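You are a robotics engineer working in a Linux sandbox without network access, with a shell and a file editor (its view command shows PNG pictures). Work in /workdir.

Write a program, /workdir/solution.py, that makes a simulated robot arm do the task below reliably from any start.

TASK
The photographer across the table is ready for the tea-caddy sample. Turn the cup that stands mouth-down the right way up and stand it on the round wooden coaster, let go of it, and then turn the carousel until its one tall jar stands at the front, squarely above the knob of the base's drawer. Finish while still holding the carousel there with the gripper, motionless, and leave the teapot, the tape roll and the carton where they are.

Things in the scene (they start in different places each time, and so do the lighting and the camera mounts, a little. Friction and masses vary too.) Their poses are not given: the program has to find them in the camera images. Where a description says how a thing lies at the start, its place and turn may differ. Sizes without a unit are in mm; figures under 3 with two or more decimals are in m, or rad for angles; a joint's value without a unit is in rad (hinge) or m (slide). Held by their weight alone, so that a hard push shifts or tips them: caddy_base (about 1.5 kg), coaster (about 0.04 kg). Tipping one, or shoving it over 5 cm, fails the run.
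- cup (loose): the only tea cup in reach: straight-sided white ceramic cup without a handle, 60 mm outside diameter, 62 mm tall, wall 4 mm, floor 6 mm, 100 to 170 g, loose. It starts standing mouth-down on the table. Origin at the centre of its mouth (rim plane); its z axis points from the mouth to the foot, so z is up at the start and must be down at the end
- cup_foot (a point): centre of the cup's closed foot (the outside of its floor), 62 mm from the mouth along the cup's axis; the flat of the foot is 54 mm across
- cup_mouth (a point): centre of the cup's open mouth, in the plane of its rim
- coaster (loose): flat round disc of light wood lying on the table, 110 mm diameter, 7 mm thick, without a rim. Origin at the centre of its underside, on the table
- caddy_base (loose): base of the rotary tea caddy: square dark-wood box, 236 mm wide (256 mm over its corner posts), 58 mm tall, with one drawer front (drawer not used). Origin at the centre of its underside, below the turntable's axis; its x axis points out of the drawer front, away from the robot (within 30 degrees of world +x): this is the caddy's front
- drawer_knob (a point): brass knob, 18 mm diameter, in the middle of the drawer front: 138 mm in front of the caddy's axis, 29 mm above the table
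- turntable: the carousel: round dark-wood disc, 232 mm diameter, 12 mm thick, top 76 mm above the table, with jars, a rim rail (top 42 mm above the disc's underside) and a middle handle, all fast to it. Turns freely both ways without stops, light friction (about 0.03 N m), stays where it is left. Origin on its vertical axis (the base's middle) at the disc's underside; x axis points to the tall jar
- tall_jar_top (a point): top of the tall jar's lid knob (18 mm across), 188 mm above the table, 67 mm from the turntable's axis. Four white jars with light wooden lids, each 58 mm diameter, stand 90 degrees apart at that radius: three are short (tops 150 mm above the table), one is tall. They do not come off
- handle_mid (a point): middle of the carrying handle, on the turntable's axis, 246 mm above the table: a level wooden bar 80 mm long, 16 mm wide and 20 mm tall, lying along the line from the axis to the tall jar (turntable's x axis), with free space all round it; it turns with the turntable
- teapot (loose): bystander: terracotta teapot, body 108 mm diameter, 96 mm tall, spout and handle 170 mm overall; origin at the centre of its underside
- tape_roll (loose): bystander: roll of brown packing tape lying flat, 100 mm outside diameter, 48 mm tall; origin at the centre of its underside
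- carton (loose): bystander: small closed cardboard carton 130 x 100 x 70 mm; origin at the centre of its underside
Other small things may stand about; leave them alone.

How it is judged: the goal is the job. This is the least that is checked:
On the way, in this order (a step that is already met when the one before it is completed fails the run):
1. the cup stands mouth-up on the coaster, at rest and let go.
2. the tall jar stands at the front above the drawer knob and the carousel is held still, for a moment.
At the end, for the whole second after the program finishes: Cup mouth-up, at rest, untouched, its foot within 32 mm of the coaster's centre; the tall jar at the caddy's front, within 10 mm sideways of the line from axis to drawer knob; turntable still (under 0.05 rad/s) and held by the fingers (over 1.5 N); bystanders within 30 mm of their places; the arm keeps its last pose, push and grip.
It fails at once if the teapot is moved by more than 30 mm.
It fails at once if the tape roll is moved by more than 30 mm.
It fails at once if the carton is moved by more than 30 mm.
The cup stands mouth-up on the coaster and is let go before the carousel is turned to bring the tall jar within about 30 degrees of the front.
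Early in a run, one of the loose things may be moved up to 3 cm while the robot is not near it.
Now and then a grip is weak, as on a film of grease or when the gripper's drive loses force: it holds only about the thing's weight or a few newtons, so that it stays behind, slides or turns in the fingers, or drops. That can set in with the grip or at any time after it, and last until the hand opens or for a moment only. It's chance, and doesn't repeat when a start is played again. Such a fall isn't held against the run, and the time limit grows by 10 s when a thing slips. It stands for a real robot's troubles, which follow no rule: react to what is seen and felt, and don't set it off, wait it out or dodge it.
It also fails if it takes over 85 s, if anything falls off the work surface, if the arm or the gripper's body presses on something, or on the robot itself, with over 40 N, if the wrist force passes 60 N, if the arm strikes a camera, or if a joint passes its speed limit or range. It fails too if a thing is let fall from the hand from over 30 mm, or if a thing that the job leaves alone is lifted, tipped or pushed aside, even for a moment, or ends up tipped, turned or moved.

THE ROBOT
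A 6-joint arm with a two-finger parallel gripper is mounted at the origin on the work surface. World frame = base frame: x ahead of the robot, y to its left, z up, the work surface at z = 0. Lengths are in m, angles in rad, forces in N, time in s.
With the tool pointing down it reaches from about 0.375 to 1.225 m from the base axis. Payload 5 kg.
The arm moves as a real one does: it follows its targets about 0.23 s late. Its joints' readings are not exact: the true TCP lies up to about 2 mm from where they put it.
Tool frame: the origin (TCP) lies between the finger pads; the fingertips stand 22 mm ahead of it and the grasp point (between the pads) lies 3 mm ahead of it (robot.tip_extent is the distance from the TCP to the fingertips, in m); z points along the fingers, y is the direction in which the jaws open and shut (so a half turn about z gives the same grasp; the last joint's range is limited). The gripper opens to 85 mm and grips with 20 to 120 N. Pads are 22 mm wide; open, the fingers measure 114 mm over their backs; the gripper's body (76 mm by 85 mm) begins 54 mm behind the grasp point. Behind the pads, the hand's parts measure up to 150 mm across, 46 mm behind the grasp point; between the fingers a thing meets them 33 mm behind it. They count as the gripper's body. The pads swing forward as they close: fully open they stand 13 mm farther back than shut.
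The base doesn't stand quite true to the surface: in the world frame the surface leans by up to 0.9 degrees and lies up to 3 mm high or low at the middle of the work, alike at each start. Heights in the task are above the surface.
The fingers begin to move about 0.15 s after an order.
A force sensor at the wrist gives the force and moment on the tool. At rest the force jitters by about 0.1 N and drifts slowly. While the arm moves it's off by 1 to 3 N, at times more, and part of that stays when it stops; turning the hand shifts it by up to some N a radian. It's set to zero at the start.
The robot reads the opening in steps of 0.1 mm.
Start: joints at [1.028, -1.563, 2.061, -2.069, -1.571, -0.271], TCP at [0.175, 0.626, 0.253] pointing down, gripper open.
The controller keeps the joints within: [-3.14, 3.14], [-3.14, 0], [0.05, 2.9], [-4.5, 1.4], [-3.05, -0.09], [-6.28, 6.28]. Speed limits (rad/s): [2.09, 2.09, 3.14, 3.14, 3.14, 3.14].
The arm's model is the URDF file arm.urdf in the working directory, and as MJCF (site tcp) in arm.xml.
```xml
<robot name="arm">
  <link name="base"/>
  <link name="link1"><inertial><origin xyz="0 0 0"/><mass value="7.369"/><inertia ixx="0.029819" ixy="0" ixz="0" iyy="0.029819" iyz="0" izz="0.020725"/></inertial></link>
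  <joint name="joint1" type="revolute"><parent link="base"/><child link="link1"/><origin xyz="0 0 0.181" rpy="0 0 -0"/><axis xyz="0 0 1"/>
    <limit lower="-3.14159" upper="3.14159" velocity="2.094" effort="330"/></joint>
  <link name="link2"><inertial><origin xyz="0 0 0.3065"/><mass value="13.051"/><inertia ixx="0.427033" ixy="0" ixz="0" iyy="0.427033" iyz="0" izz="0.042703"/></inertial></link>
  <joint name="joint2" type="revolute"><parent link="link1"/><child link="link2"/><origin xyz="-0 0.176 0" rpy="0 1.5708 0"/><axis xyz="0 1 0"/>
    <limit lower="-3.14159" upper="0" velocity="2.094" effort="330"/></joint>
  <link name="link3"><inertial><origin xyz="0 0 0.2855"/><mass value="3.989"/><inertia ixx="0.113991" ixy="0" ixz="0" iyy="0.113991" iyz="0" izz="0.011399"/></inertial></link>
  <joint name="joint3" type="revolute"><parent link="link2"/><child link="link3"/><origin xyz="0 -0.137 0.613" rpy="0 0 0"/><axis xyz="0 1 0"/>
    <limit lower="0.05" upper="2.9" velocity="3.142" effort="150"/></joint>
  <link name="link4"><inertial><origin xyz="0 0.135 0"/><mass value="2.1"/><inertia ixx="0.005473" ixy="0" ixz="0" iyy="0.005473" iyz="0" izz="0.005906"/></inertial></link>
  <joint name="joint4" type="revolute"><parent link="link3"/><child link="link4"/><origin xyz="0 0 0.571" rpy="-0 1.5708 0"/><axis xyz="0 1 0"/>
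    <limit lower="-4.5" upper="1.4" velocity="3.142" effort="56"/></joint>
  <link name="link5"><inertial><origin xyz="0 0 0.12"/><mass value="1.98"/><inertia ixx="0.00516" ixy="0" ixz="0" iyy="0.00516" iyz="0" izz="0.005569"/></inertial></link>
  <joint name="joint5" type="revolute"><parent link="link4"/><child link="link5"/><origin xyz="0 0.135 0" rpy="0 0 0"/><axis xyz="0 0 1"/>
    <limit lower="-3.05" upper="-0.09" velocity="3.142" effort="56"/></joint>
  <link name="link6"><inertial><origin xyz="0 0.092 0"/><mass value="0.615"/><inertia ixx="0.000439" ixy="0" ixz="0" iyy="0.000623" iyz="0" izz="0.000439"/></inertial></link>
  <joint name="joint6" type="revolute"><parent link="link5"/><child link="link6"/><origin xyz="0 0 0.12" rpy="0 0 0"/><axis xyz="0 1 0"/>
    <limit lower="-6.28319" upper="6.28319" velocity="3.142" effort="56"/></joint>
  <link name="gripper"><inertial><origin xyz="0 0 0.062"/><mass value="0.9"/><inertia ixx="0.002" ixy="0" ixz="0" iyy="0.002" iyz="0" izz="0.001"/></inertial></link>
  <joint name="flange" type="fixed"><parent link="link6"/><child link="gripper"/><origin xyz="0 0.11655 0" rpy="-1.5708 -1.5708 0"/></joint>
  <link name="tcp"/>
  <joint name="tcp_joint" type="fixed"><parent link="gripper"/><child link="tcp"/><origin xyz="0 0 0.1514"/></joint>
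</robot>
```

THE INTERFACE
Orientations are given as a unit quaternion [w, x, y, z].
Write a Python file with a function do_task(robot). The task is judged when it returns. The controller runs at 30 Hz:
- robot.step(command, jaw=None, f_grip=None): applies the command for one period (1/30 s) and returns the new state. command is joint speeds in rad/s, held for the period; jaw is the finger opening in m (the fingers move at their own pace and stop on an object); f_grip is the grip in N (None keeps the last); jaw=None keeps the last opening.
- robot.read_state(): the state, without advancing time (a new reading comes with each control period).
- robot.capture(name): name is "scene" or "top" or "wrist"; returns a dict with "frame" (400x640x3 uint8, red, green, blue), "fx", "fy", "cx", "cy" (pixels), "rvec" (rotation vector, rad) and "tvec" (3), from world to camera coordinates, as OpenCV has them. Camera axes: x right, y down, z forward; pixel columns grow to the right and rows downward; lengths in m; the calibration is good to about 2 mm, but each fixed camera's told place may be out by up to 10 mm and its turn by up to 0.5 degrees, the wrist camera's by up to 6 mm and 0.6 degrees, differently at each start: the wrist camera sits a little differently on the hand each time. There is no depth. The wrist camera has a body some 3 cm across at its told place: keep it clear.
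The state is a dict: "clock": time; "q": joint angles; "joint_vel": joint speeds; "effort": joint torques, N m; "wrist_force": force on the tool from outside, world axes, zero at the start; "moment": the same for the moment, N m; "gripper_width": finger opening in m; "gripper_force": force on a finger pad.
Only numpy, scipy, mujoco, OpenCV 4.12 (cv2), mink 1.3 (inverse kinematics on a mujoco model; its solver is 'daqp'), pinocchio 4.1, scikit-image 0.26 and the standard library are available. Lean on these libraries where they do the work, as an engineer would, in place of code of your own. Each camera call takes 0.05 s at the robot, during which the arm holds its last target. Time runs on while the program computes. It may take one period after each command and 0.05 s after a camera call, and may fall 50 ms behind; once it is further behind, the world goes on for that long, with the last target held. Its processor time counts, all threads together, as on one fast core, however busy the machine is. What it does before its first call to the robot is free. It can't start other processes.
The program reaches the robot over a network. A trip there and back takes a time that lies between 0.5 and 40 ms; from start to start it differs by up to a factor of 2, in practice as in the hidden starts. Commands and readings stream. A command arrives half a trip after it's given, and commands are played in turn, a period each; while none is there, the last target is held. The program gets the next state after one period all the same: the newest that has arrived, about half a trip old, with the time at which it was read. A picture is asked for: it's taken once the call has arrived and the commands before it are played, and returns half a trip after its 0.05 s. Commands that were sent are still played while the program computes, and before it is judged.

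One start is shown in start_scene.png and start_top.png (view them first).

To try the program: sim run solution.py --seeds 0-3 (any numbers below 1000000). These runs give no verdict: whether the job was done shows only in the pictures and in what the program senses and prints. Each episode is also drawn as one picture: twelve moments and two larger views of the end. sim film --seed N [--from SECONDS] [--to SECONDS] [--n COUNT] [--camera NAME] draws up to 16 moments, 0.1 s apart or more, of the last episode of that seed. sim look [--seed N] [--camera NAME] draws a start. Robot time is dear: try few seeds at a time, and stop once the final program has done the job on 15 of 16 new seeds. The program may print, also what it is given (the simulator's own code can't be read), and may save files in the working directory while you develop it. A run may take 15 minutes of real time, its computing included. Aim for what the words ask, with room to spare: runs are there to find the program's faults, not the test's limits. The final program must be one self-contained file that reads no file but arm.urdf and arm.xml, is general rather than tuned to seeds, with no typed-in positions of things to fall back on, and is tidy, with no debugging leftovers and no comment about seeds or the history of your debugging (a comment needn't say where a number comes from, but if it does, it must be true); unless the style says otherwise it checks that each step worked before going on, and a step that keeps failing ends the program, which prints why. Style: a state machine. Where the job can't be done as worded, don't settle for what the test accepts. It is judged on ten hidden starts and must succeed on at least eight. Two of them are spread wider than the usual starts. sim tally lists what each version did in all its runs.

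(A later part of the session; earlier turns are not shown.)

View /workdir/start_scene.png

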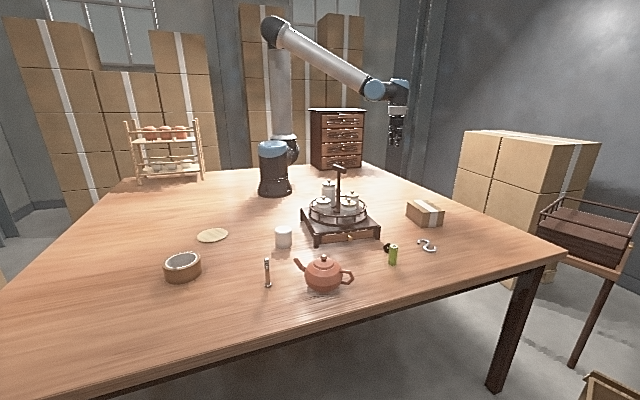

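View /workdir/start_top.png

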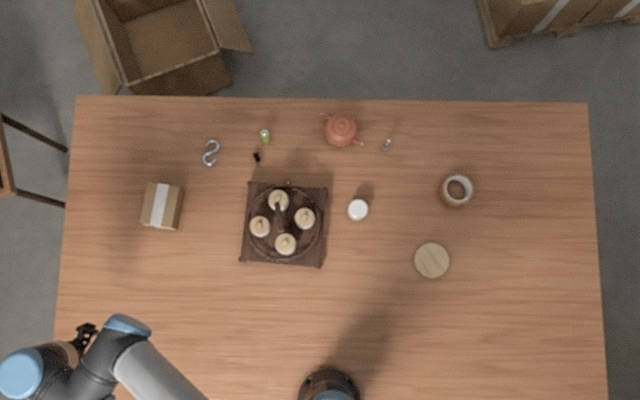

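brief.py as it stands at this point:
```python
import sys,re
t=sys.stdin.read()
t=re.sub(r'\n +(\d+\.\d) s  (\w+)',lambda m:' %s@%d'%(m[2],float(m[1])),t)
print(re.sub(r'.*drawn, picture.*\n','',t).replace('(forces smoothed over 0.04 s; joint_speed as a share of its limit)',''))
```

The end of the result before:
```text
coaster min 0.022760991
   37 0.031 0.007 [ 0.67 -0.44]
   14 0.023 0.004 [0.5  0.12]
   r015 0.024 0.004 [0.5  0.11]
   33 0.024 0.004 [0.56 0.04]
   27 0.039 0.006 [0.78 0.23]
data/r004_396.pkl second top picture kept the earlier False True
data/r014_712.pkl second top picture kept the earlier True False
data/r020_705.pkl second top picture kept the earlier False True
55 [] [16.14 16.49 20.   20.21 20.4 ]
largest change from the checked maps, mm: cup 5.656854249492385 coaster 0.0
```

```bash
cd /workdir; md5sum solution.py; sim run solution.py --seeds 104,200-203 | tee final.txt | python brief.py
```

```text
94b5327b5d93cf53529c557132a175ae  solution.py
seed 104: ran (50.06 s, 0.88 s of it while the program computed)
  peaks : {'wrist_N': 9.09, 'joint_speed': 0.74}
  printed: survey@0 calibrate@0 update_map@7 grip_cup@9 lift_cup@13 carry_to_patch@13 turn_cup@15 set_cup_down@17 grip_cup@20 lift_cup@24 carry_to_patch@25 turn_cup@25 carry_to_coaster@27 set_cup_down@29 find_cup@32 find_jar@34 grip_handle@38 turn_carousel@42 confirm@47
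    Done: the cup stands 2 mm from the coaster's centre, the tall jar 0.1 mm from the knob's line.
seed 200: ran (54.29 s, 0.82 s of it while the program computed)
  peaks : {'wrist_N': 8.23, 'joint_speed': 0.75}
  printed: survey@0 calibrate@0 update_map@6 grip_cup@9 lift_cup@13 carry_to_patch@13 turn_cup@15 set_cup_down@17 grip_cup@19 lift_cup@24 carry_to_patch@25 turn_cup@25 carry_to_coaster@27 set_cup_down@31 find_cup@34 find_jar@36 grip_handle@42 turn_carousel@46 confirm@51
    Done: the cup stands 11 mm from the coaster's centre, the tall jar 0.7 mm from the knob's line.
seed 201: ran (46.68 s, 0.8 s of it while the program computed)
  peaks : {'wrist_N': 16.56, 'joint_speed': 0.69}
  printed: survey@0 calibrate@0 update_map@7 grip_cup@9 lift_cup@12 carry_to_patch@13 turn_cup@15 set_cup_down@16 grip_cup@20 lift_cup@24 carry_to_patch@25 turn_cup@25 carry_to_coaster@26 set_cup_down@28 find_cup@31 find_jar@33 grip_handle@35 turn_carousel@39 confirm@44
    Done: the cup stands 1 mm from the coaster's centre, the tall jar 0.5 mm from the knob's line.
seed 202: ran (48.75 s, 0.86 s of it while the program computed)
  peaks : {'wrist_N': 17.61, 'joint_speed': 0.74}
  printed: survey@0 calibrate@0 update_map@7 grip_cup@9 lift_cup@12 carry_to_patch@13 turn_cup@15 set_cup_down@17 grip_cup@20 lift_cup@24 carry_to_patch@25 turn_cup@25 carry_to_coaster@27 set_cup_down@28 find_cup@32 find_jar@33 grip_handle@37 turn_carousel@41 confirm@46
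    Done: the cup stands 2 mm from the coaster's centre, the tall jar 0.3 mm from the knob's line.
seed 203: ran (46.49 s, 0.87 s of it while the program computed)
  peaks : {'wrist_N': 9.63, 'joint_speed': 0.69}
  printed: survey@0 calibrate@0 update_map@7 grip_cup@9 lift_cup@13 carry_to_patch@13 turn_cup@13 set_cup_down@15 grip_cup@18 lift_cup@23 carry_to_patch@24 turn_cup@24 carry_to_coaster@26 set_cup_down@28 find_cup@31 find_jar@33 grip_handle@35 turn_carousel@39 confirm@43
    Done: the cup stands 2 mm from the coaster's centre, the tall jar 0.2 mm from the knob's line.
5 run
```

```bash
cd /workdir; sim run solution.py --seeds 204-209 | tee -a final.txt | python brief.py
cat > ends.py <<'E'
import re,sys,cv2,numpy as np
t=open('final.txt').read(); ims=[]
for s,f in re.findall(r'seed (\d+) drawn, picture: (\S+)',t):
    if int(sys.argv[1])<=int(s)<=int(sys.argv[2]):
        im=cv2.imread(f)[675:].copy(); cv2.putText(im,s,(500,40),0,1.2,(0,255,255),3); ims.append(cv2.resize(im,None,fx=.8,fy=.8,interpolation=cv2.INTER_AREA))
if len(ims)%2: ims.append(ims[0]*0)
cv2.imwrite('m1.png',np.vstack([np.hstack(ims[i:i+2]) for i in range(0,len(ims),2)]))
E
python ends.py 200 209
```

View /workdir/m1.png

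```text
seed 204: ran (45.04 s, 0.89 s of it while the program computed)
  peaks : {'wrist_N': 9.19, 'joint_speed': 0.7}
  printed: survey@0 calibrate@0 update_map@6 grip_cup@9 lift_cup@13 carry_to_patch@13 turn_cup@14 set_cup_down@16 grip_cup@19 lift_cup@24 carry_to_patch@24 turn_cup@24 carry_to_coaster@26 set_cup_down@29 find_cup@31 find_jar@33 grip_handle@36 turn_carousel@40 confirm@42
    Done: the cup stands 12 mm from the coaster's centre, the tall jar 0.3 mm from the knob's line.
seed 205: ran (48.19 s, 0.79 s of it while the program computed)
  peaks : {'wrist_N': 11.77, 'joint_speed': 0.73}
  printed: survey@0 calibrate@0 update_map@7 grip_cup@9 lift_cup@13 carry_to_patch@14 turn_cup@16 set_cup_down@18 grip_cup@21 lift_cup@26 carry_to_patch@26 turn_cup@26 carry_to_coaster@28 set_cup_down@30 find_cup@32 find_jar@34 grip_handle@36 turn_carousel@40 confirm@45
    Done: the cup stands 4 mm from the coaster's centre, the tall jar 0.7 mm from the knob's line.
seed 206: ran (45.04 s, 0.75 s of it while the program computed)
  peaks : {'wrist_N': 13.83, 'joint_speed': 0.7}
  printed: survey@0 calibrate@0 update_map@7 grip_cup@9 lift_cup@13 carry_to_patch@14 turn_cup@15 set_cup_down@16 grip_cup@20 lift_cup@24 carry_to_patch@24 turn_cup@24 carry_to_coaster@26 set_cup_down@28 find_cup@31 find_jar@33 grip_handle@35 turn_carousel@39 confirm@42
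    Done: the cup stands 3 mm from the coaster's centre, the tall jar 0.3 mm from the knob's line.
seed 207: ran (46.23 s, 0.82 s of it while the program computed)
  peaks : {'wrist_N': 11.65, 'joint_speed': 0.71}
  printed: survey@0 calibrate@0 update_map@7 grip_cup@9 lift_cup@13 carry_to_patch@13 turn_cup@14 set_cup_down@16 grip_cup@20 lift_cup@24 carry_to_patch@24 turn_cup@25 carry_to_coaster@27 set_cup_down@28 find_cup@32 find_jar@33 grip_handle@35 turn_carousel@40 confirm@43
    Done: the cup stands 2 mm from the coaster's centre, the tall jar 0.5 mm from the knob's line.
seed 208: ran (58.33 s, 1.22 s of it while the program computed)
  peaks : {'wrist_N': 12.66, 'joint_speed': 0.72}
  printed: survey@0 calibrate@0
             the pictures of the jars disagree calibrate@7 update_map@12 grip_cup@14 lift_cup@17 carry_to_patch@18 turn_cup@21 set_cup_down@23 grip_cup@25 lift_cup@29
             the cup is slipping in the fingers put_cup_back@30 let_go@30 find_cup@31 find_mouth@32 grip_cup@34 lift_cup@38 carry_to_patch@39 turn_cup@39 carry_to_coaster@40 set_cup_down@42 find_cup@45 find_jar@46 grip_handle@48 turn_carousel@53 confirm@55
    Done: the cup stands 5 mm from the coaster's centre, the tall jar 0.5 mm from the knob's line.
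seed 209: ran (45.33 s, 0.85 s of it while the program computed)
  peaks : {'wrist_N': 11.99, 'joint_speed': 0.69}
  printed: survey@0 calibrate@0 update_map@6 grip_cup@9 lift_cup@13 carry_to_patch@13 turn_cup@14 set_cup_down@16 grip_cup@19 lift_cup@24 carry_to_patch@25 turn_cup@25 carry_to_coaster@27 set_cup_down@29 find_cup@31 find_jar@33 grip_handle@35 turn_carousel@39 confirm@42
    Done: the cup stands 3 mm from the coaster's centre, the tall jar 0.5 mm from the knob's line.
6 run
```

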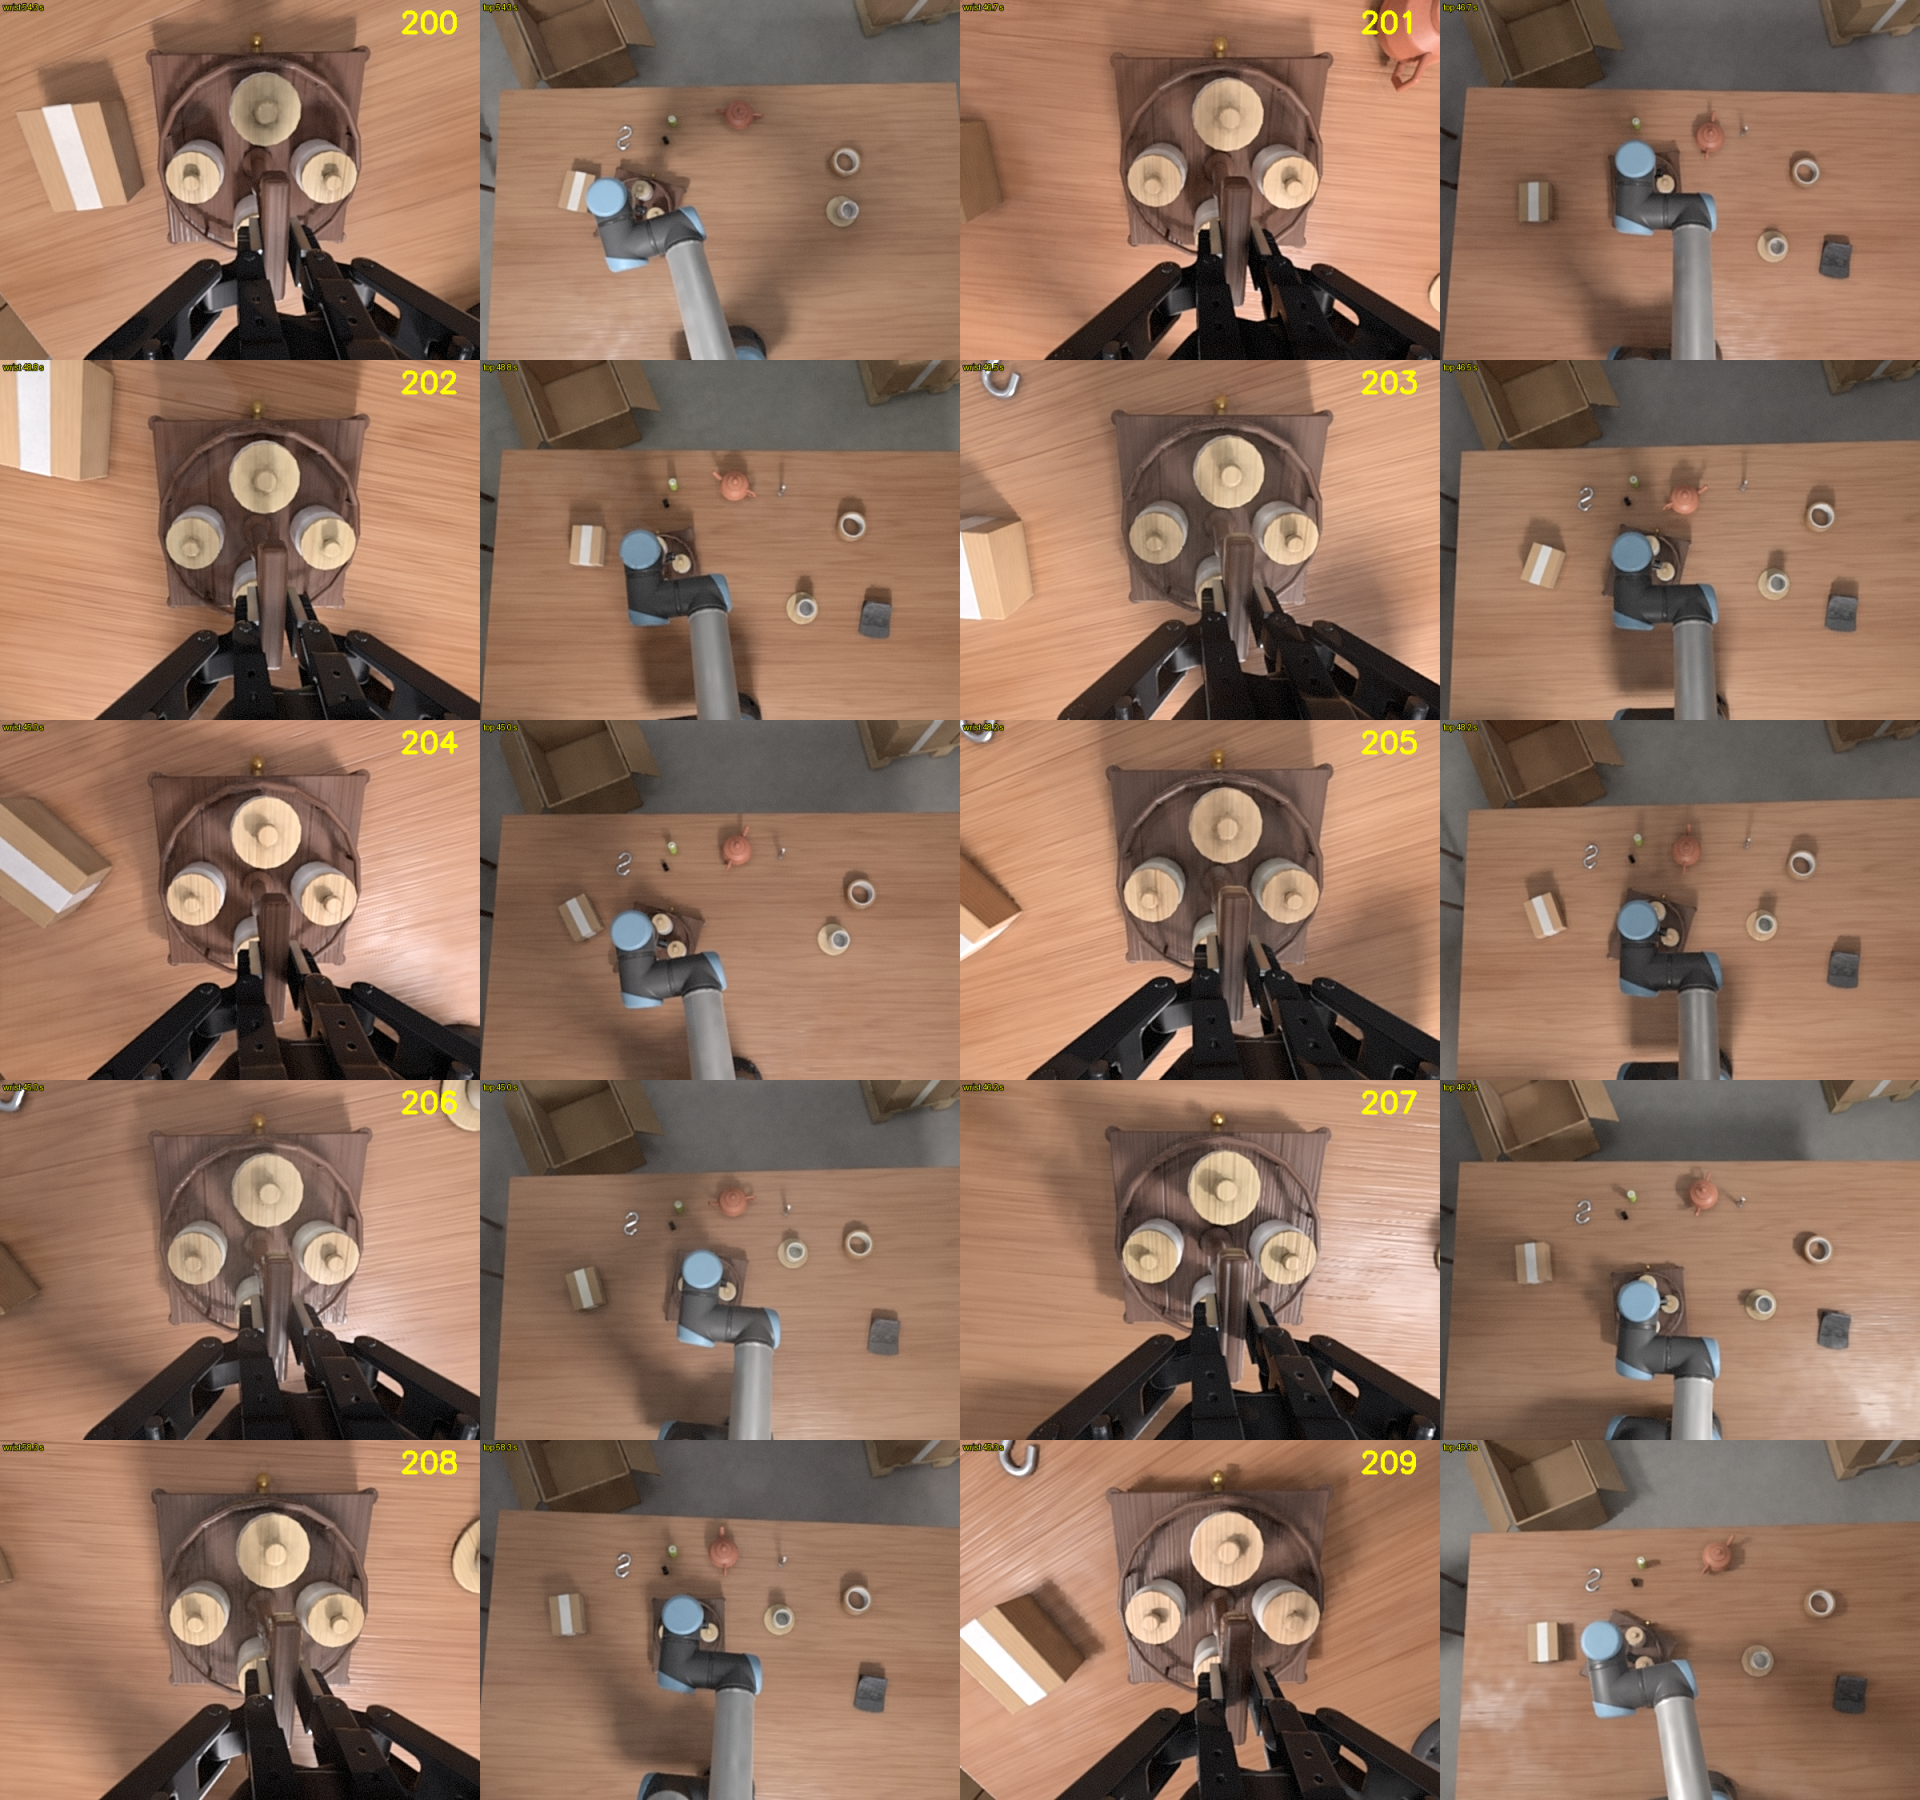

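```bash
cd /workdir; sim run solution.py --seeds 210-215 | tee -a final.txt | python brief.py; python ends.py 210 215; sim film --seed 208 --from 28.5 --to 31.5 --n 9 --camera wrist
```

View /workdir/m1.png

```text
seed 210: ran (42.46 s, 0.87 s of it while the program computed)
  peaks : {'wrist_N': 12.21, 'joint_speed': 0.7}
  printed: survey@0 calibrate@0 update_map@6 grip_cup@9 lift_cup@12 carry_to_patch@13 turn_cup@13 set_cup_down@15 grip_cup@18 lift_cup@21 carry_to_patch@22 turn_cup@22 carry_to_coaster@24 set_cup_down@26 find_cup@28 find_jar@30 grip_handle@33 turn_carousel@37 confirm@39
    Done: the cup stands 1 mm from the coaster's centre, the tall jar 0.1 mm from the knob's line.
seed 211: ran (45.49 s, 0.84 s of it while the program computed)
  peaks : {'wrist_N': 11.82, 'joint_speed': 0.7}
  printed: survey@0 calibrate@0 update_map@7 grip_cup@9 lift_cup@13 carry_to_patch@13 turn_cup@15 set_cup_down@16 grip_cup@19 lift_cup@23 carry_to_patch@24 turn_cup@24 carry_to_coaster@26 set_cup_down@27 find_cup@30 find_jar@32 grip_handle@34 turn_carousel@38 confirm@42
    Done: the cup stands 4 mm from the coaster's centre, the tall jar 0.3 mm from the knob's line.
seed 212: ran (46.69 s, 0.81 s of it while the program computed)
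  peaks : {'wrist_N': 10.97, 'joint_speed': 0.75}
  printed: survey@0 calibrate@0 update_map@7 grip_cup@9 lift_cup@13 carry_to_patch@13 turn_cup@15 set_cup_down@16 grip_cup@19 lift_cup@23 carry_to_patch@23 turn_cup@23 carry_to_coaster@25 set_cup_down@27 find_cup@30 find_jar@32 grip_handle@36 turn_carousel@40 confirm@44
    Done: the cup stands 0 mm from the coaster's centre, the tall jar 0.4 mm from the knob's line.
seed 213: ran (45.18 s, 0.84 s of it while the program computed)
  peaks : {'wrist_N': 11.89, 'joint_speed': 0.73}
  printed: survey@0 calibrate@0 update_map@6 grip_cup@9 lift_cup@12 carry_to_patch@13 turn_cup@13 set_cup_down@14 grip_cup@17 lift_cup@21 carry_to_patch@22 turn_cup@22 carry_to_coaster@24 set_cup_down@26 find_cup@29 find_jar@30 grip_handle@33 turn_carousel@37 confirm@42
    Done: the cup stands 3 mm from the coaster's centre, the tall jar 0.0 mm from the knob's line.
seed 214: ran (49.92 s, 0.77 s of it while the program computed)
  peaks : {'wrist_N': 16.44, 'joint_speed': 0.75}
  printed: survey@0 calibrate@0 update_map@7 grip_cup@9 lift_cup@13 carry_to_patch@13 turn_cup@14 set_cup_down@16 grip_cup@19 lift_cup@23 carry_to_patch@24 turn_cup@24 carry_to_coaster@26 set_cup_down@27 find_cup@31 find_jar@33 grip_handle@37 turn_carousel@41 confirm@47
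    Done: the cup stands 2 mm from the coaster's centre, the tall jar 0.5 mm from the knob's line.
seed 215: ran (47.03 s, 0.85 s of it while the program computed)
  peaks : {'wrist_N': 18.77, 'joint_speed': 0.69}
  printed: survey@0 calibrate@0 update_map@6 grip_cup@9 lift_cup@13 carry_to_patch@13 turn_cup@13 set_cup_down@15 grip_cup@18 lift_cup@22 carry_to_patch@23 turn_cup@23 carry_to_coaster@25 set_cup_down@27 find_cup@30 find_jar@32 grip_handle@34 turn_carousel@38 confirm@44
    Done: the cup stands 0 mm from the coaster's centre, the tall jar 0.7 mm from the knob's line.
6 run

picture: /workdir/pics/part_1_208.png
```

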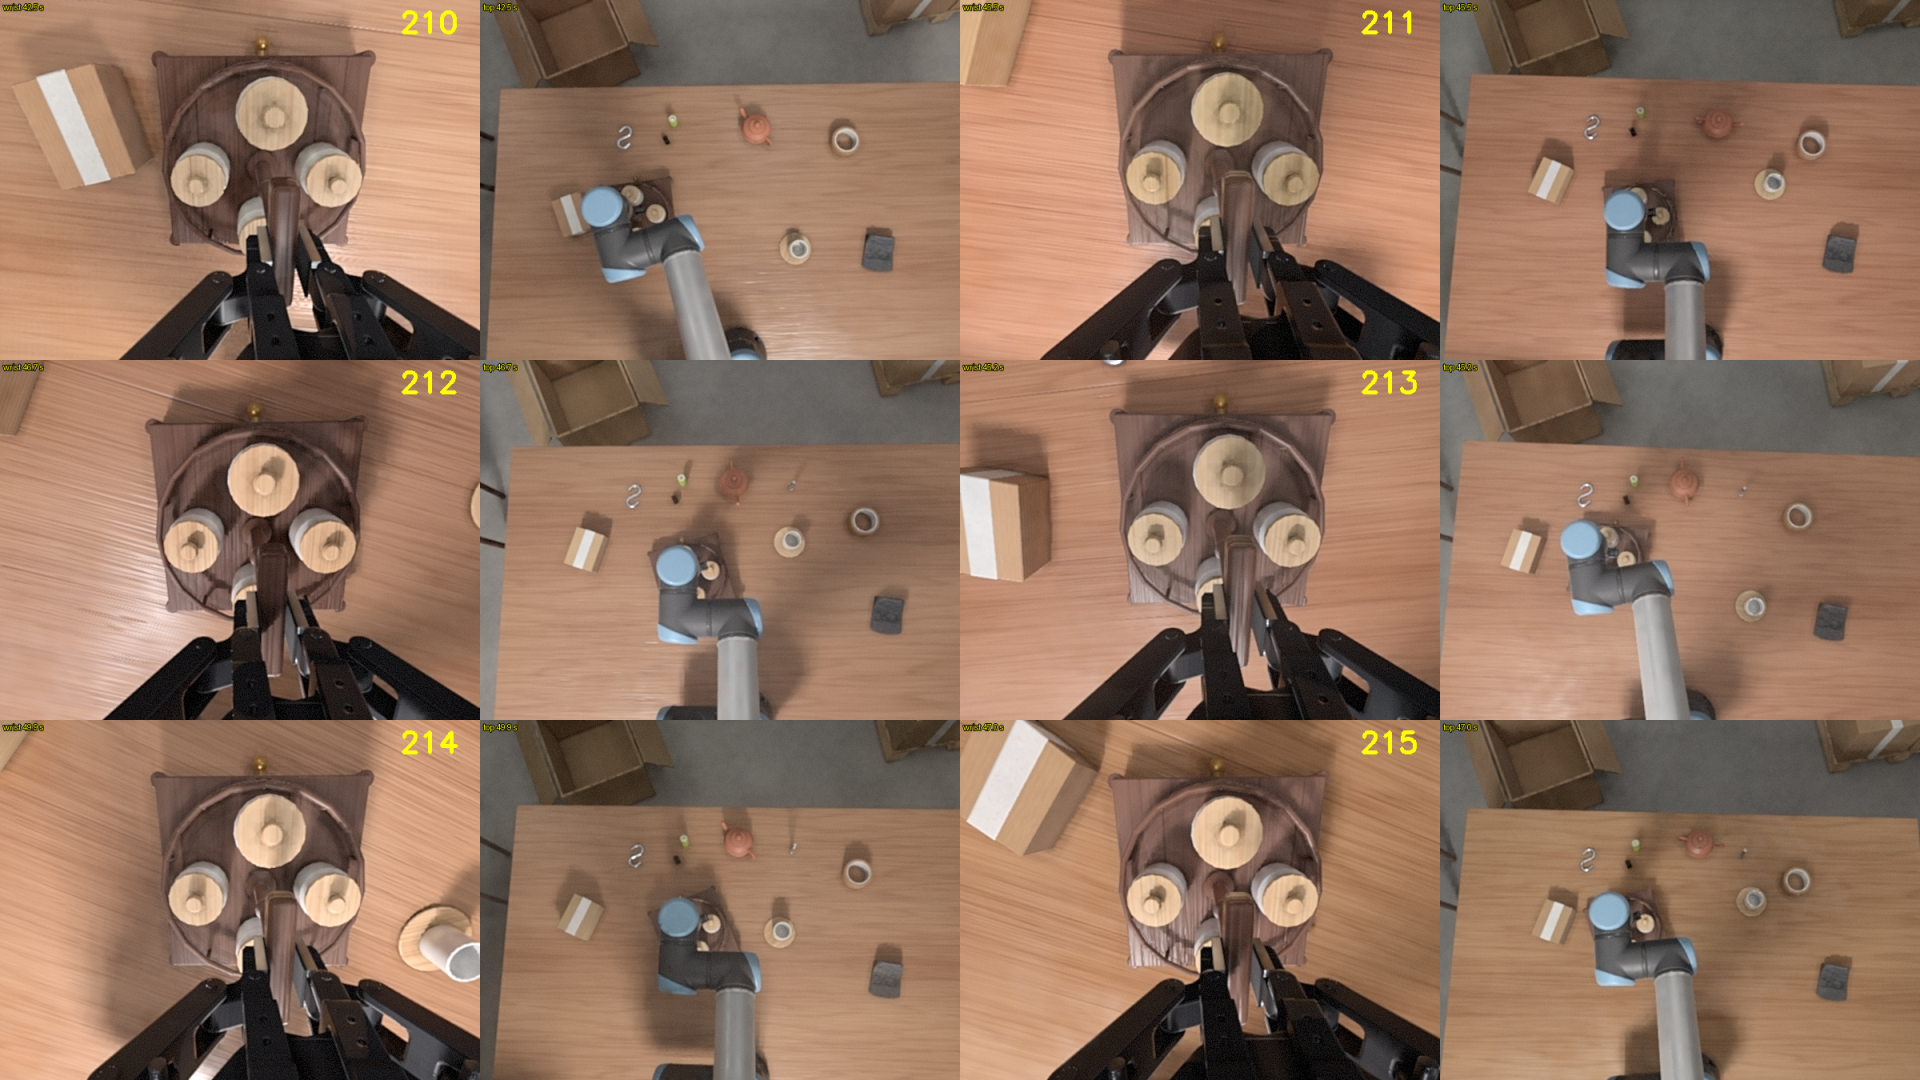

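```bash
cd /workdir; cat > diff.py <<'E'
import subprocess,re,cv2,numpy as np
ims=[]
for s in range(200,216):
    f=re.search(r'/\S+png',subprocess.run(f'sim film --seed {s} --n 2 --camera top',shell=True,capture_output=True,text=True).stdout)[0]
    im=cv2.imread(f); h,w=im.shape[:2]
    if s==200: print(im.shape)
    n=2 if w/h<3.3 else 3
    a,b=im[:,:w//n],im[:,w//n:2*w//n]
    g=lambda x:(lambda y:y-cv2.GaussianBlur(y,(0,0),6))(np.log(cv2.GaussianBlur(x[...,0].astype(np.float32),(0,0),.8)+5))
    A,B=g(a),g(b); o=np.uint8(np.clip(128+220*np.dstack([B,B,A]),0,255))
    o=cv2.resize(o[int(.15*h):int(.85*h)],(480,int(480*.7*h/(w//n)))); cv2.putText(o,str(s),(5,22),0,.7,(0,255,255),2); ims.append(o)
cv2.imwrite('m2.png',np.vstack([np.hstack(ims[i:i+4]) for i in range(0,16,4)]))
E
python diff.py; md5sum solution.py; sim tally solution.py | tail -12; grep -n -i "seed\|debug\|pickle\|open(" solution.py
```

View /workdir/pics/part_1_208.png

View /workdir/m2.png

```text
(450, 1200, 3)
94b5327b5d93cf53529c557132a175ae  solution.py
version 2, ex1.py: 4 runs, on seeds 0-3; peak wrist force 4 N, highest fall 0 mm, largest shift of a thing to be left alone 0 mm
version 3, dev.py: 1 runs, on seeds 0; peak wrist force 19 N, highest fall 0 mm, largest shift of a thing to be left alone 0 mm
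version 4, dev_forget.py: 3 runs, on seeds 1-3; peak wrist force 22 N, highest fall 0 mm, largest shift of a thing to be left alone 0 mm
version 5, dev_forget.py: 4 runs, on seeds 1,14,27,44; peak wrist force 0 N, highest fall 0 mm, largest shift of a thing to be left alone 0 mm
version 6, dev_forget.py: 4 runs, on seeds 1,14,27,44; peak wrist force 15 N, highest fall 0 mm, largest shift of a thing to be left alone 0 mm
version 7, dev.py: 4 runs, on seeds 4-6,14; peak wrist force 18 N, highest fall 0 mm, largest shift of a thing to be left alone 0 mm
version 8, devA.py: 1 runs, on seeds 7; peak wrist force 8 N, highest fall 5 mm, largest shift of a thing to be left alone 0 mm
version 9, devB.py: 1 runs, on seeds 8; peak wrist force 24 N, highest fall 5 mm, largest shift of a thing to be left alone 0 mm
version 10, devC.py: 1 runs, on seeds 9; peak wrist force 13 N, highest fall 10 mm, largest shift of a thing to be left alone 0 mm
version 11, devD.py: 1 runs, on seeds 10; peak wrist force 18 N, highest fall 9 mm, largest shift of a thing to be left alone 0 mm
version 12, dev.py: 6 runs, on seeds 100-105; peak wrist force 19 N, highest fall 0 mm, largest shift of a thing to be left alone 0 mm
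version 13, solution.py as it stands: 17 runs, on seeds 104,200-215; peak wrist force 19 N, highest fall 0 mm, largest shift of a thing to be left alone 0 mm
580:    def inverse(self, pose, seed):
581:        self.kinematics.update(seed)
```

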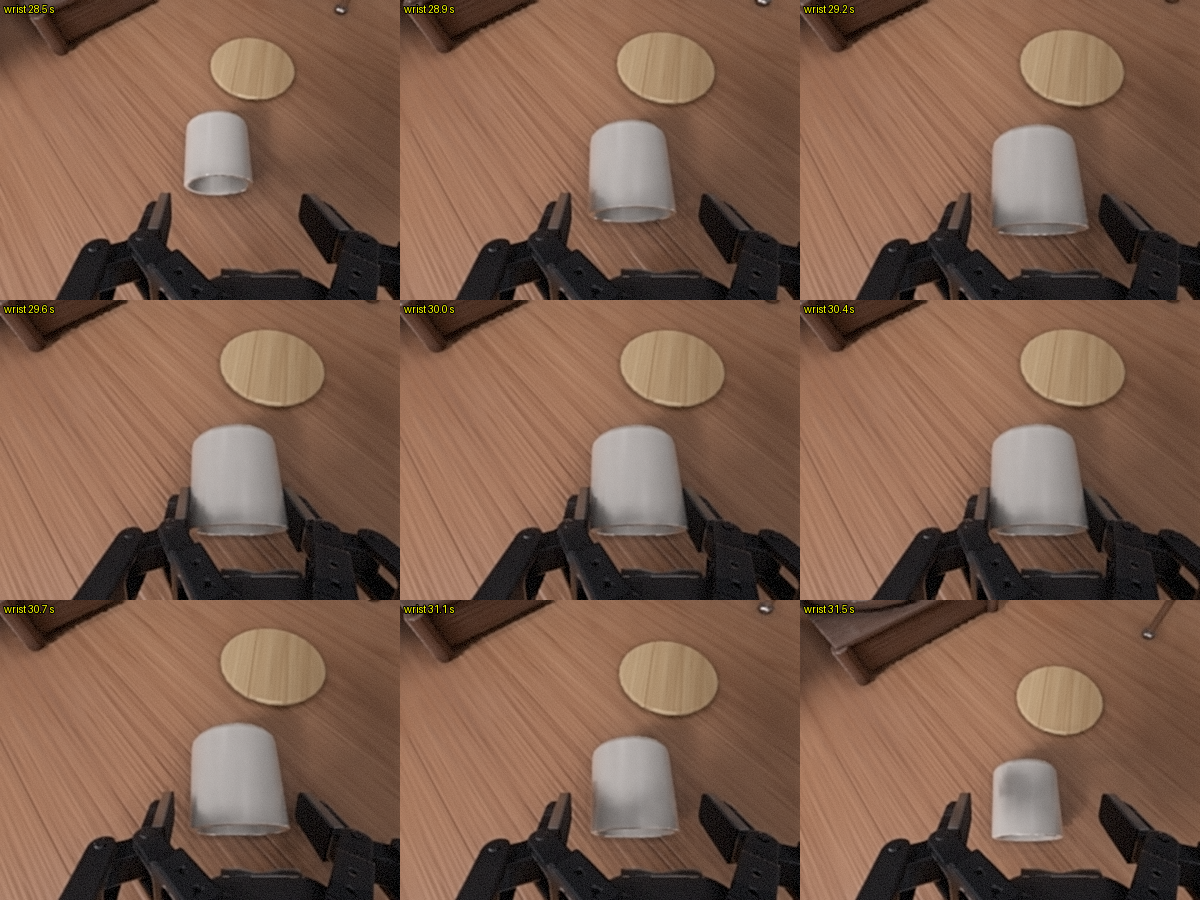

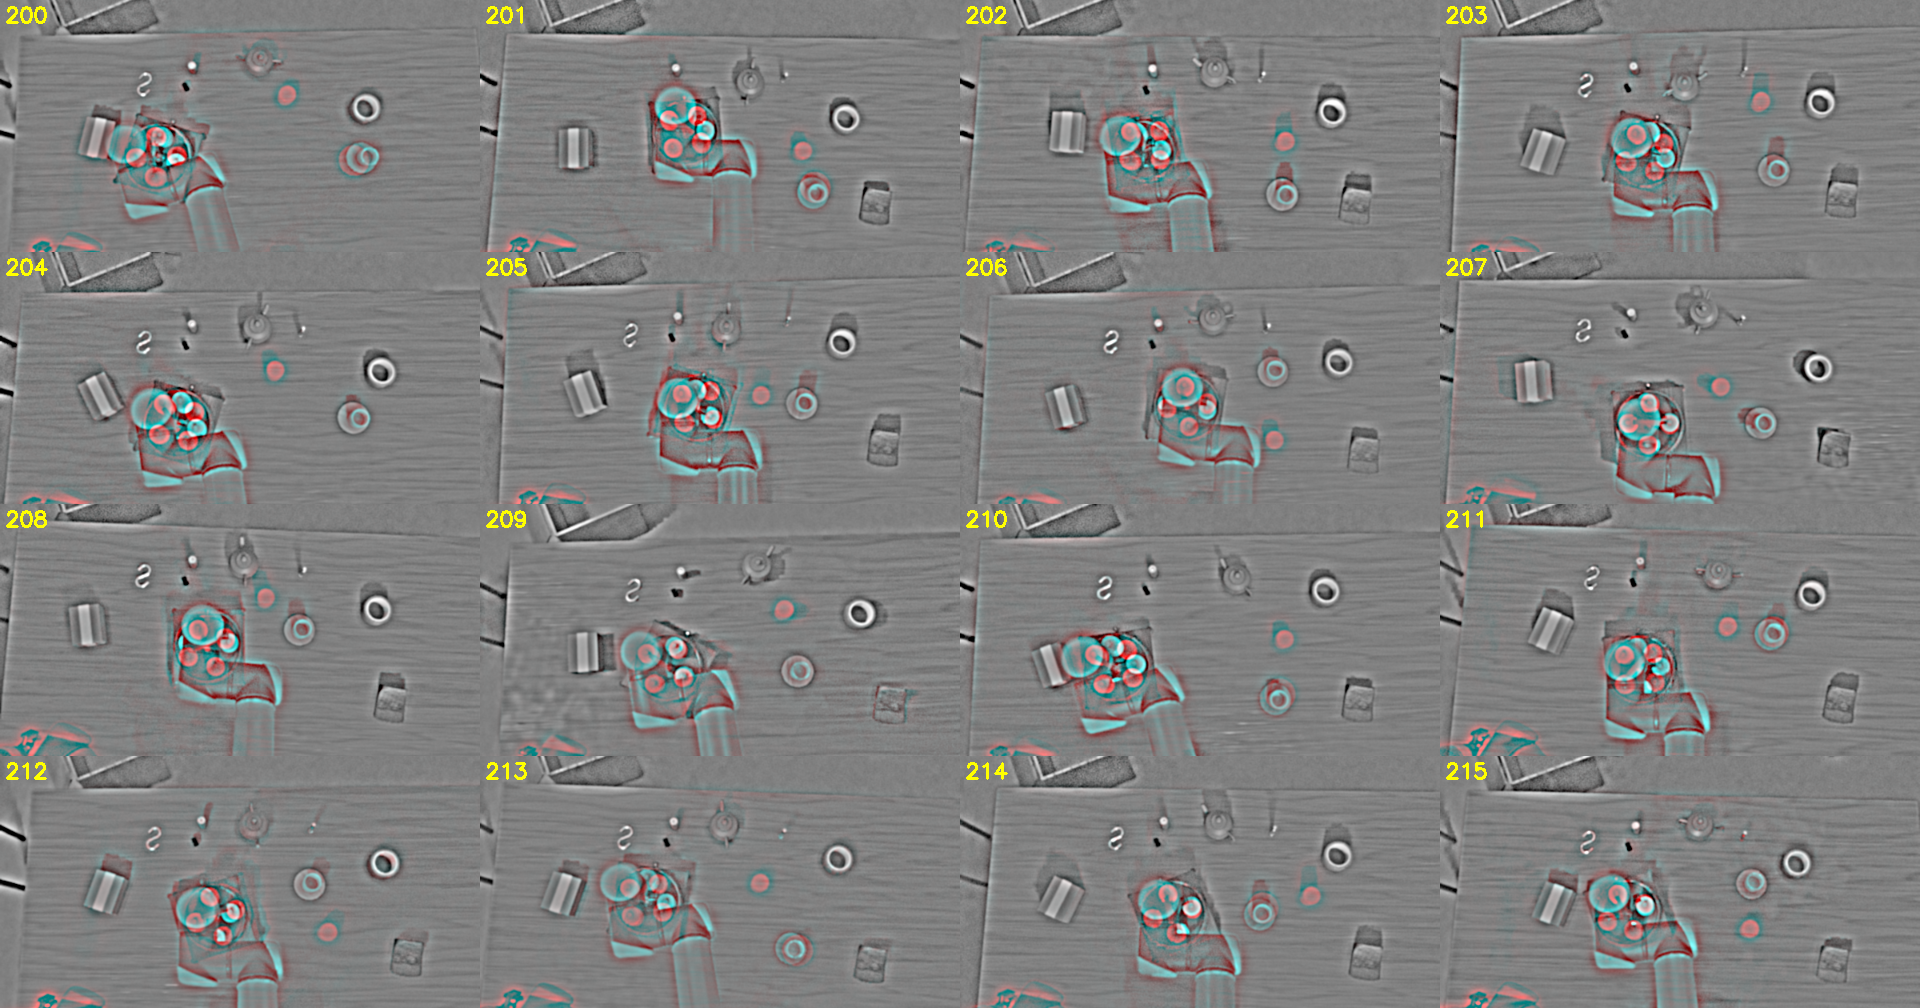

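```bash
cd /workdir && md5sum solution.py && sim tally | tail -30
```

```text
94b5327b5d93cf53529c557132a175ae  solution.py
versions 1-1: 2 runs
version 2, ex1.py: 4 runs, on seeds 0-3; peak wrist force 4 N, highest fall 0 mm, largest shift of a thing to be left alone 0 mm
version 3, dev.py: 1 runs, on seeds 0; peak wrist force 19 N, highest fall 0 mm, largest shift of a thing to be left alone 0 mm
version 4, dev_forget.py: 3 runs, on seeds 1-3; peak wrist force 22 N, highest fall 0 mm, largest shift of a thing to be left alone 0 mm
version 5, dev_forget.py: 4 runs, on seeds 1,14,27,44; peak wrist force 0 N, highest fall 0 mm, largest shift of a thing to be left alone 0 mm
version 6, dev_forget.py: 4 runs, on seeds 1,14,27,44; peak wrist force 15 N, highest fall 0 mm, largest shift of a thing to be left alone 0 mm
version 7, dev.py: 4 runs, on seeds 4-6,14; peak wrist force 18 N, highest fall 0 mm, largest shift of a thing to be left alone 0 mm
version 8, devA.py: 1 runs, on seeds 7; peak wrist force 8 N, highest fall 5 mm, largest shift of a thing to be left alone 0 mm
version 9, devB.py: 1 runs, on seeds 8; peak wrist force 24 N, highest fall 5 mm, largest shift of a thing to be left alone 0 mm
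version 10, devC.py: 1 runs, on seeds 9; peak wrist force 13 N, highest fall 10 mm, largest shift of a thing to be left alone 0 mm
version 11, devD.py: 1 runs, on seeds 10; peak wrist force 18 N, highest fall 9 mm, largest shift of a thing to be left alone 0 mm
version 12, dev.py: 6 runs, on seeds 100-105; peak wrist force 19 N, highest fall 0 mm, largest shift of a thing to be left alone 0 mm
version 13, solution.py as it stands: 17 runs, on seeds 104,200-215; peak wrist force 19 N, highest fall 0 mm, largest shift of a thing to be left alone 0 mm
```

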